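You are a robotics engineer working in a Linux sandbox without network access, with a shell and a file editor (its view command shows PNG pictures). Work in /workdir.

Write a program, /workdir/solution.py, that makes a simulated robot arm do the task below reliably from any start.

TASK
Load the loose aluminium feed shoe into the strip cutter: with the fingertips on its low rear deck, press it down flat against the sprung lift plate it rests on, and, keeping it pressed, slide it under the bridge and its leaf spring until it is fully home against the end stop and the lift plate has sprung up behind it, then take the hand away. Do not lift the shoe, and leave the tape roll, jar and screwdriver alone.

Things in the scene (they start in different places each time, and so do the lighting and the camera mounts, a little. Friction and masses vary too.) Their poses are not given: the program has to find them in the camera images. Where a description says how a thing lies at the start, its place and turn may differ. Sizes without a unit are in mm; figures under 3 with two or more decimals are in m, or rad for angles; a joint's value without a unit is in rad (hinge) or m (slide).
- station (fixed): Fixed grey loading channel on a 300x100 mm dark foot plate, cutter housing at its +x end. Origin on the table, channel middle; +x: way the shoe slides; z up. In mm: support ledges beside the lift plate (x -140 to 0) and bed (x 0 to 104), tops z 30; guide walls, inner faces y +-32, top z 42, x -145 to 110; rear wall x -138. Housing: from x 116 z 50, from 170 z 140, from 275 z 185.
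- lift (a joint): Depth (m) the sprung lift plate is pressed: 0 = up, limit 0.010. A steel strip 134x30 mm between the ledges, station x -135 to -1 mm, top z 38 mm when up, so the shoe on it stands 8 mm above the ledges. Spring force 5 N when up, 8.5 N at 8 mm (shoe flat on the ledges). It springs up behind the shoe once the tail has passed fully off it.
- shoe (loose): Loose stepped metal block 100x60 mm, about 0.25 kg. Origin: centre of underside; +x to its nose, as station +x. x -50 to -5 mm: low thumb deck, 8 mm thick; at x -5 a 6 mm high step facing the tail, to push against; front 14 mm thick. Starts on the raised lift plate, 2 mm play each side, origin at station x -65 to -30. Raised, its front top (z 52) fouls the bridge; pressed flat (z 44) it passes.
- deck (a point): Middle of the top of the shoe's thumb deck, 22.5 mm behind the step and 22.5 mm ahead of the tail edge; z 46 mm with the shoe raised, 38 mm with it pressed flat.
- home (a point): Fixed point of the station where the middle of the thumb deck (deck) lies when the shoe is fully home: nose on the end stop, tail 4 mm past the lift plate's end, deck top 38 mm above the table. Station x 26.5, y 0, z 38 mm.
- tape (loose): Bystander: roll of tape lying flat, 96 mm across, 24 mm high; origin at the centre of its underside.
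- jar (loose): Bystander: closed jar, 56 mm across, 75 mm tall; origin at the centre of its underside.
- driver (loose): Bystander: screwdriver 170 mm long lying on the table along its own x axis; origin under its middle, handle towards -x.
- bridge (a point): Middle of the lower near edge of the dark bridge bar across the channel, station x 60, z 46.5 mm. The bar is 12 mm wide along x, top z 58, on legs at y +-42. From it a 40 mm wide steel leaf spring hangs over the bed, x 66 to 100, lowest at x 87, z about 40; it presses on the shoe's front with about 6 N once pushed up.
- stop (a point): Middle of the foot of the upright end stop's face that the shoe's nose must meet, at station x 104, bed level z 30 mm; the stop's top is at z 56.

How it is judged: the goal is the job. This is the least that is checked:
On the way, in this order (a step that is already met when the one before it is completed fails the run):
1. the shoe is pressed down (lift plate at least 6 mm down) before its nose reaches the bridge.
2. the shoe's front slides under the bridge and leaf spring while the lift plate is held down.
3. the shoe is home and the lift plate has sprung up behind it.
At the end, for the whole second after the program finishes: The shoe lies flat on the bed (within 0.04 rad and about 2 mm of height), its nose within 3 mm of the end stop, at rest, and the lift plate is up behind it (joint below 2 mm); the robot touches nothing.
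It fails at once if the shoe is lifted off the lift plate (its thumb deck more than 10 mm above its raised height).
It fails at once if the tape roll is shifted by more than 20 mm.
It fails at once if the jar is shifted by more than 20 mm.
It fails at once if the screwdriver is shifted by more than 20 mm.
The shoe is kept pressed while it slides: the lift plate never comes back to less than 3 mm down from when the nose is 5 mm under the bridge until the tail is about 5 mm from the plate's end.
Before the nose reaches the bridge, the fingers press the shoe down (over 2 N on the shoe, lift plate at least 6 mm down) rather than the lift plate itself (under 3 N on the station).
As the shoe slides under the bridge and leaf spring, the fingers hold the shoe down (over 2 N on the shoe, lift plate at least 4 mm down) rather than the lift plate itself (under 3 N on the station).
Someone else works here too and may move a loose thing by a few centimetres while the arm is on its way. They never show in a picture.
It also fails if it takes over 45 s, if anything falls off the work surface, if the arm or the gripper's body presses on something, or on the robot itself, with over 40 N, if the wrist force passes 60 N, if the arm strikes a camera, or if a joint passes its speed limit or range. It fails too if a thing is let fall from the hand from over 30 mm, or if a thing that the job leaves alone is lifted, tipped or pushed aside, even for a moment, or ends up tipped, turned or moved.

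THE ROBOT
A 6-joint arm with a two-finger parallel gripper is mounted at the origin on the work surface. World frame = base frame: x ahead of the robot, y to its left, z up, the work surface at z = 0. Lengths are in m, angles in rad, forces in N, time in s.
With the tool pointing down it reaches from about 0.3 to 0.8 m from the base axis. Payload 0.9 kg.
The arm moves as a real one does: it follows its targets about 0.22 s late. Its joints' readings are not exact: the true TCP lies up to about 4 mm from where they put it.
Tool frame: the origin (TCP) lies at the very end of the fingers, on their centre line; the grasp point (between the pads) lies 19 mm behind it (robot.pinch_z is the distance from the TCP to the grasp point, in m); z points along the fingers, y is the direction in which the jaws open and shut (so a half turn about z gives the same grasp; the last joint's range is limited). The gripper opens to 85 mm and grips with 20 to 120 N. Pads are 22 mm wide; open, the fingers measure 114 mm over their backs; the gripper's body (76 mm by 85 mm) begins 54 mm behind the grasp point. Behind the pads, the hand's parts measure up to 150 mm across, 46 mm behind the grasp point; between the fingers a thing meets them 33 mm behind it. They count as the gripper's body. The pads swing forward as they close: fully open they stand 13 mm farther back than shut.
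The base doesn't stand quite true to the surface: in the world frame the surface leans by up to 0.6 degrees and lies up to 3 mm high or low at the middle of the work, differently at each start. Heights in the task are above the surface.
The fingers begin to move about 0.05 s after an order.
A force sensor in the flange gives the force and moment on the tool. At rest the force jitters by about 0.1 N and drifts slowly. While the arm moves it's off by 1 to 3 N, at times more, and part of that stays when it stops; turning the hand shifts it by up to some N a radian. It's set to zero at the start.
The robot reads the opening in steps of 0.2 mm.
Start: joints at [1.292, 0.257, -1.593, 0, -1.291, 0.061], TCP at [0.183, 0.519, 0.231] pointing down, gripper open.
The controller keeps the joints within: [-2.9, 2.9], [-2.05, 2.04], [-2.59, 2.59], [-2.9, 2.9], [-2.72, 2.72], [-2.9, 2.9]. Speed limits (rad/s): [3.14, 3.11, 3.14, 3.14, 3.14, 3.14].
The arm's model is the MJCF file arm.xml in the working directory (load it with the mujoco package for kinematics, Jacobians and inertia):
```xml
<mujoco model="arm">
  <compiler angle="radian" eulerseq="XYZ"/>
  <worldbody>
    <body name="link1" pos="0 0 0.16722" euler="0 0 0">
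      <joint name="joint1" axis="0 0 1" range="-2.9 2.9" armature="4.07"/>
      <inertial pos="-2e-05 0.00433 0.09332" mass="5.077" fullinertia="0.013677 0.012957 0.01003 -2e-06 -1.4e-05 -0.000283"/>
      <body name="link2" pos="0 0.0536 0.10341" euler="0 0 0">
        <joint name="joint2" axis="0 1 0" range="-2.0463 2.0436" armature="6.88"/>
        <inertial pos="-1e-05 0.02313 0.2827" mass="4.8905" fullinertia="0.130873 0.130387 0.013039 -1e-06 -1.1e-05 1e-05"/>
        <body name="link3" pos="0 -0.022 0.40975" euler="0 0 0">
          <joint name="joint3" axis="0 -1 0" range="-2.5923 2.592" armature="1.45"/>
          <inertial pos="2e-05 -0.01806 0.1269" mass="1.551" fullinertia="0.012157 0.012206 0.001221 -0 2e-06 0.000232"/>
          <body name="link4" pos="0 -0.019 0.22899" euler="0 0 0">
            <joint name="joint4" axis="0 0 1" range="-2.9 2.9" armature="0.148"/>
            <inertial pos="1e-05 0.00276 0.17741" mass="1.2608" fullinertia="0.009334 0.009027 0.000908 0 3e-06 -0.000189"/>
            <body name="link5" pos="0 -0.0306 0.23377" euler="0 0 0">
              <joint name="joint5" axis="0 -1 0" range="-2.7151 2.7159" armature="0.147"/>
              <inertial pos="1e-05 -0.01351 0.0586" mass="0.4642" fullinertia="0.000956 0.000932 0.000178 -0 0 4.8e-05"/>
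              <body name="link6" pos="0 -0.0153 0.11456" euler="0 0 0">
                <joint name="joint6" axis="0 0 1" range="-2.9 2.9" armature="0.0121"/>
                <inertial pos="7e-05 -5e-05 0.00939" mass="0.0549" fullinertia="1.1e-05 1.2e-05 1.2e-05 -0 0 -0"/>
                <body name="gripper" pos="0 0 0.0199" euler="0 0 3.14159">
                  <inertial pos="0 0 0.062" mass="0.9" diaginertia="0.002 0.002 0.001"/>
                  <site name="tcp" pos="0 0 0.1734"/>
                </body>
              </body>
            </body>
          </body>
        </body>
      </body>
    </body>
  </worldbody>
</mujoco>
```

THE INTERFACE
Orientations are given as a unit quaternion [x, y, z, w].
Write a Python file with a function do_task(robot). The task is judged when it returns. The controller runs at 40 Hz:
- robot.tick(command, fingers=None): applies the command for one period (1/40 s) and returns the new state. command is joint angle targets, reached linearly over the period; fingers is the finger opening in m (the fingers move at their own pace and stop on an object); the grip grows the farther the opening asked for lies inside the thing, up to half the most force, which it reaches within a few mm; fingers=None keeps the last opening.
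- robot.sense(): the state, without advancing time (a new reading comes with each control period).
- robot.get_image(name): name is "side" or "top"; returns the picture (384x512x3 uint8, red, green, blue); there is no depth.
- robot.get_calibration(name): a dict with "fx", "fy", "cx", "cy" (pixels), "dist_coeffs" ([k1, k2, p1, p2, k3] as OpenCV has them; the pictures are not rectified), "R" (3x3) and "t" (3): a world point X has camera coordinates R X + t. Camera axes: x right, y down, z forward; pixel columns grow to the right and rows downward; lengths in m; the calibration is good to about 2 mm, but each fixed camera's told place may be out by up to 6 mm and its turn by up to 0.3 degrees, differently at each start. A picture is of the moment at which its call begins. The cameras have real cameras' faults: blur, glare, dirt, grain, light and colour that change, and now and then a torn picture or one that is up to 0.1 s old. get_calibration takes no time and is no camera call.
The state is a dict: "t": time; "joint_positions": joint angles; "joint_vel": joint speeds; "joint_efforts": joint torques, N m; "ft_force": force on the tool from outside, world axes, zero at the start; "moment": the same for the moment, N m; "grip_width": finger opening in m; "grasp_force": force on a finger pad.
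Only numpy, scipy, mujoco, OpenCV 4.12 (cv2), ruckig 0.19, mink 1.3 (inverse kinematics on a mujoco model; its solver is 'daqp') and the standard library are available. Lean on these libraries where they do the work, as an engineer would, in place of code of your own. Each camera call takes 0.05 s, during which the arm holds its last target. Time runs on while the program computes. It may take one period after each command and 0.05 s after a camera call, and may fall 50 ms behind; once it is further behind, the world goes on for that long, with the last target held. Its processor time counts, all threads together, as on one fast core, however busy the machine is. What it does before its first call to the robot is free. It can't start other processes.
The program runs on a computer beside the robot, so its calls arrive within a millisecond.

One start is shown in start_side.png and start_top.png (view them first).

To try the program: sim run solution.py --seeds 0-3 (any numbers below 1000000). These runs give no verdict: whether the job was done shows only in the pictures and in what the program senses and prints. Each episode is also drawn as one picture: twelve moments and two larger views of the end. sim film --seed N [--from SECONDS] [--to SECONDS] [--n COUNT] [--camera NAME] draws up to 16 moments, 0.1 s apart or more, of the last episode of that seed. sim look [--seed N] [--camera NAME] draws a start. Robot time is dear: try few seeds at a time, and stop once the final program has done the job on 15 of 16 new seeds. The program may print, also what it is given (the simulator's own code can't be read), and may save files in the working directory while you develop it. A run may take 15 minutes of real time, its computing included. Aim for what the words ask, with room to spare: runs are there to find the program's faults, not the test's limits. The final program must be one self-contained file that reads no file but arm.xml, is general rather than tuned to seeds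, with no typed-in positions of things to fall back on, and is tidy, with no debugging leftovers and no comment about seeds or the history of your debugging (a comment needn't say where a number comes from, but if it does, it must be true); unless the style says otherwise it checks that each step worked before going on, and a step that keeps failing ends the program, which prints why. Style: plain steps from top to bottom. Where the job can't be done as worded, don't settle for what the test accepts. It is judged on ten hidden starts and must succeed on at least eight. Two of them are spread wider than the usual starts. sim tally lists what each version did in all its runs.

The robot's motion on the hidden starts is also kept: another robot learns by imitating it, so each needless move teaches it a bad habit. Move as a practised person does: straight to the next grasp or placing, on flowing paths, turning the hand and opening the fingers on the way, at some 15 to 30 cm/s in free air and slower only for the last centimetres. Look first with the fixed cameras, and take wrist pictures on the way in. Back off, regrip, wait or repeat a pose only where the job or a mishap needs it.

View /workdir/start_side.png

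View /workdir/start_top.png

```bash
cd /workdir; ls -la; cat arm.xml | head -5; sim --help; sim run --help; sim look --help; sim film --help; nproc; python -V
```

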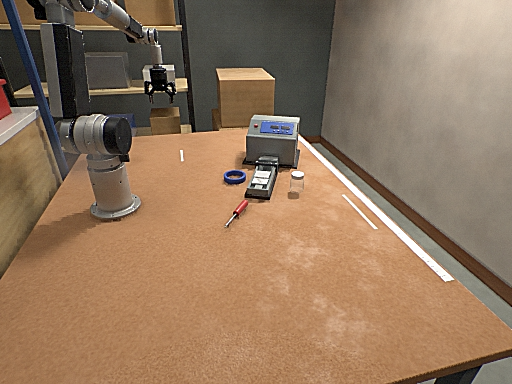

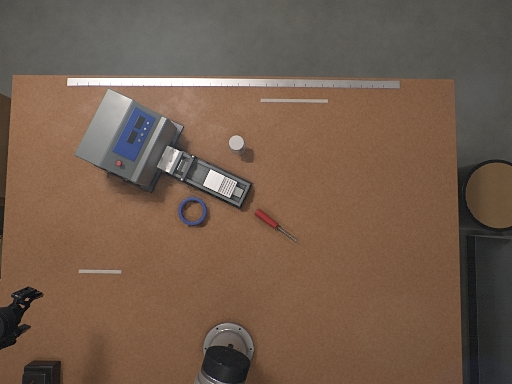

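```text
total 588
drwxr-xr-x  3 agent agent   4096 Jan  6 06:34 .
drwxr-xr-x 23 root  root    4096 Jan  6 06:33 ..
-rw-r--r--  1 agent agent   2078 Jan  1  1970 arm.xml
drwxr-xr-x  2 agent agent   4096 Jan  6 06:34 pics
-rw-r--r--  1 agent agent 332545 Jan  1  1970 start_side.png
-rw-r--r--  1 agent agent 249413 Jan  1  1970 start_top.png
<mujoco model="arm">
  <compiler angle="radian" eulerseq="XYZ"/>
  <worldbody>
    <body name="link1" pos="0 0 0.16722" euler="0 0 0">
      <joint name="joint1" axis="0 0 1" range="-2.9 2.9" armature="4.07"/>
usage: sim [-h] {run,look,film,tally} ...

positional arguments:
  {run,look,film,tally}

options:
  -h, --help            show this help message and exit
usage: sim run [-h] [--seeds SEEDS] [--film] program

positional arguments:
  program

options:
  -h, --help     show this help message and exit
  --seeds SEEDS
  --film
usage: sim look [-h] [--seed SEED] [--camera CAMERA]

options:
  -h, --help       show this help message and exit
  --seed SEED
  --camera CAMERA
usage: sim film [-h] [--seed SEED] [--from START] [--to STOP] [--n N]
                [--camera CAMERA]

options:
  -h, --help       show this help message and exit
  --seed SEED
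  --from START
  --to STOP
  --n N
  --camera CAMERA
4
Python 3.13.15
```

```bash
cd /workdir; ls pics; python -c "
import cv2
a=cv2.imread('start_top.png')[80:240,70:290];b=cv2.imread('start_side.png')[105:215,200:351]
a=cv2.resize(a,None,fx=6,fy=6,interpolation=cv2.INTER_CUBIC);b=cv2.resize(b,None,fx=8,fy=8,interpolation=cv2.INTER_CUBIC)
cv2.imwrite('/tmp/a.png',a);cv2.imwrite('/tmp/b.png',b)"; sim look --seed 1; sim look --seed 2 --camera top; ls pics; sim tally
```

View /tmp/a.png

View /tmp/b.png

```text
picture: /workdir/pics/look_1.png
picture: /workdir/pics/look_2.png
look_1.png
look_2.png
no runs yet
```

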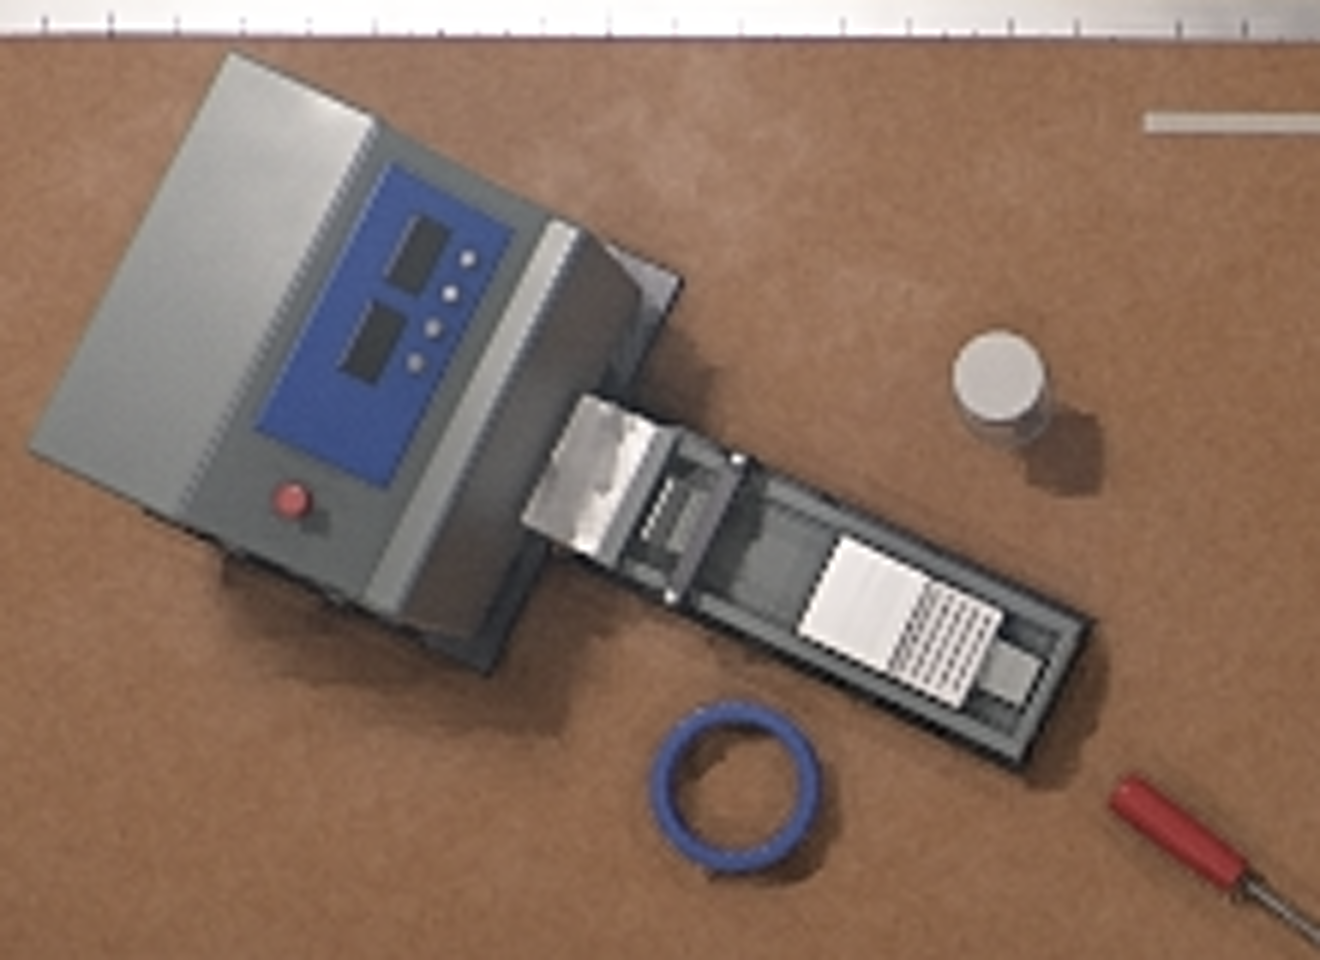

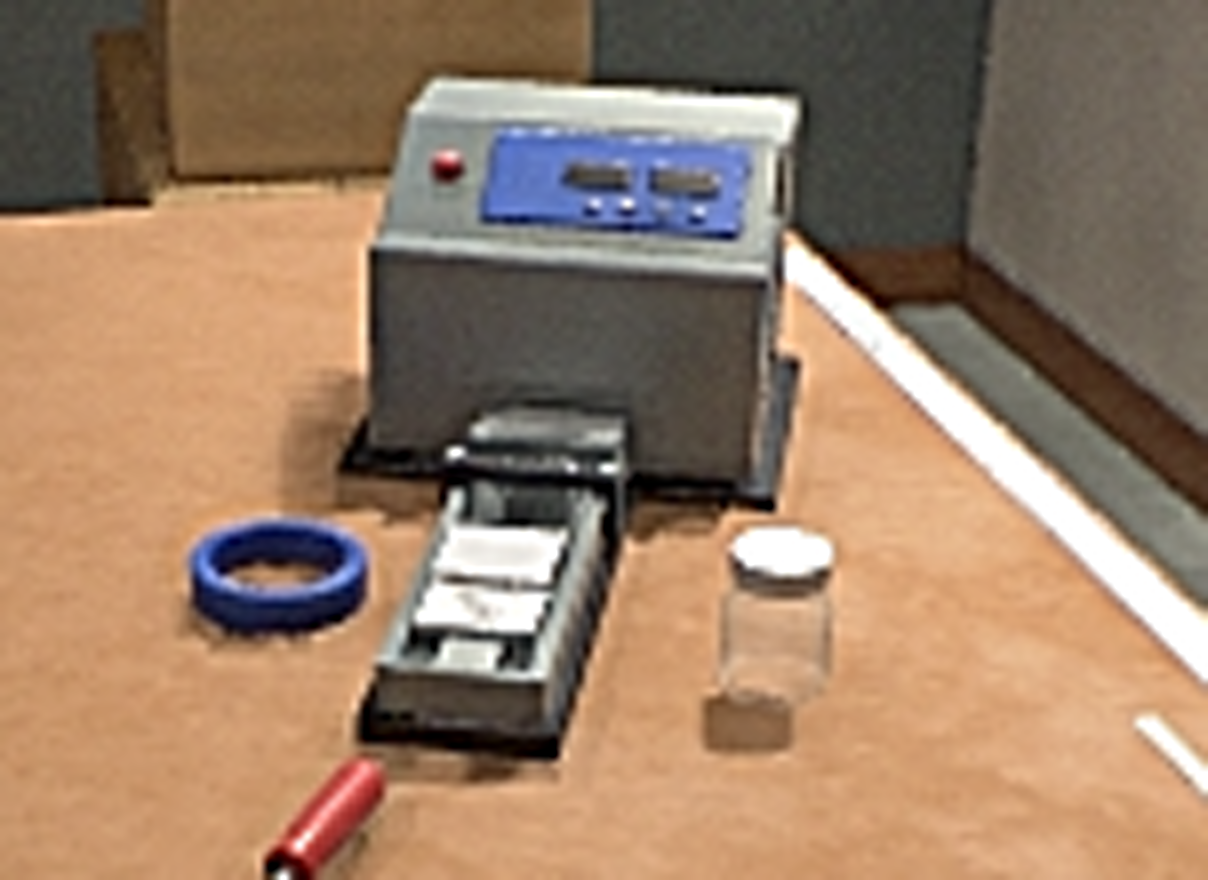

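View /workdir/pics/look_1.png

View /workdir/pics/look_2.png

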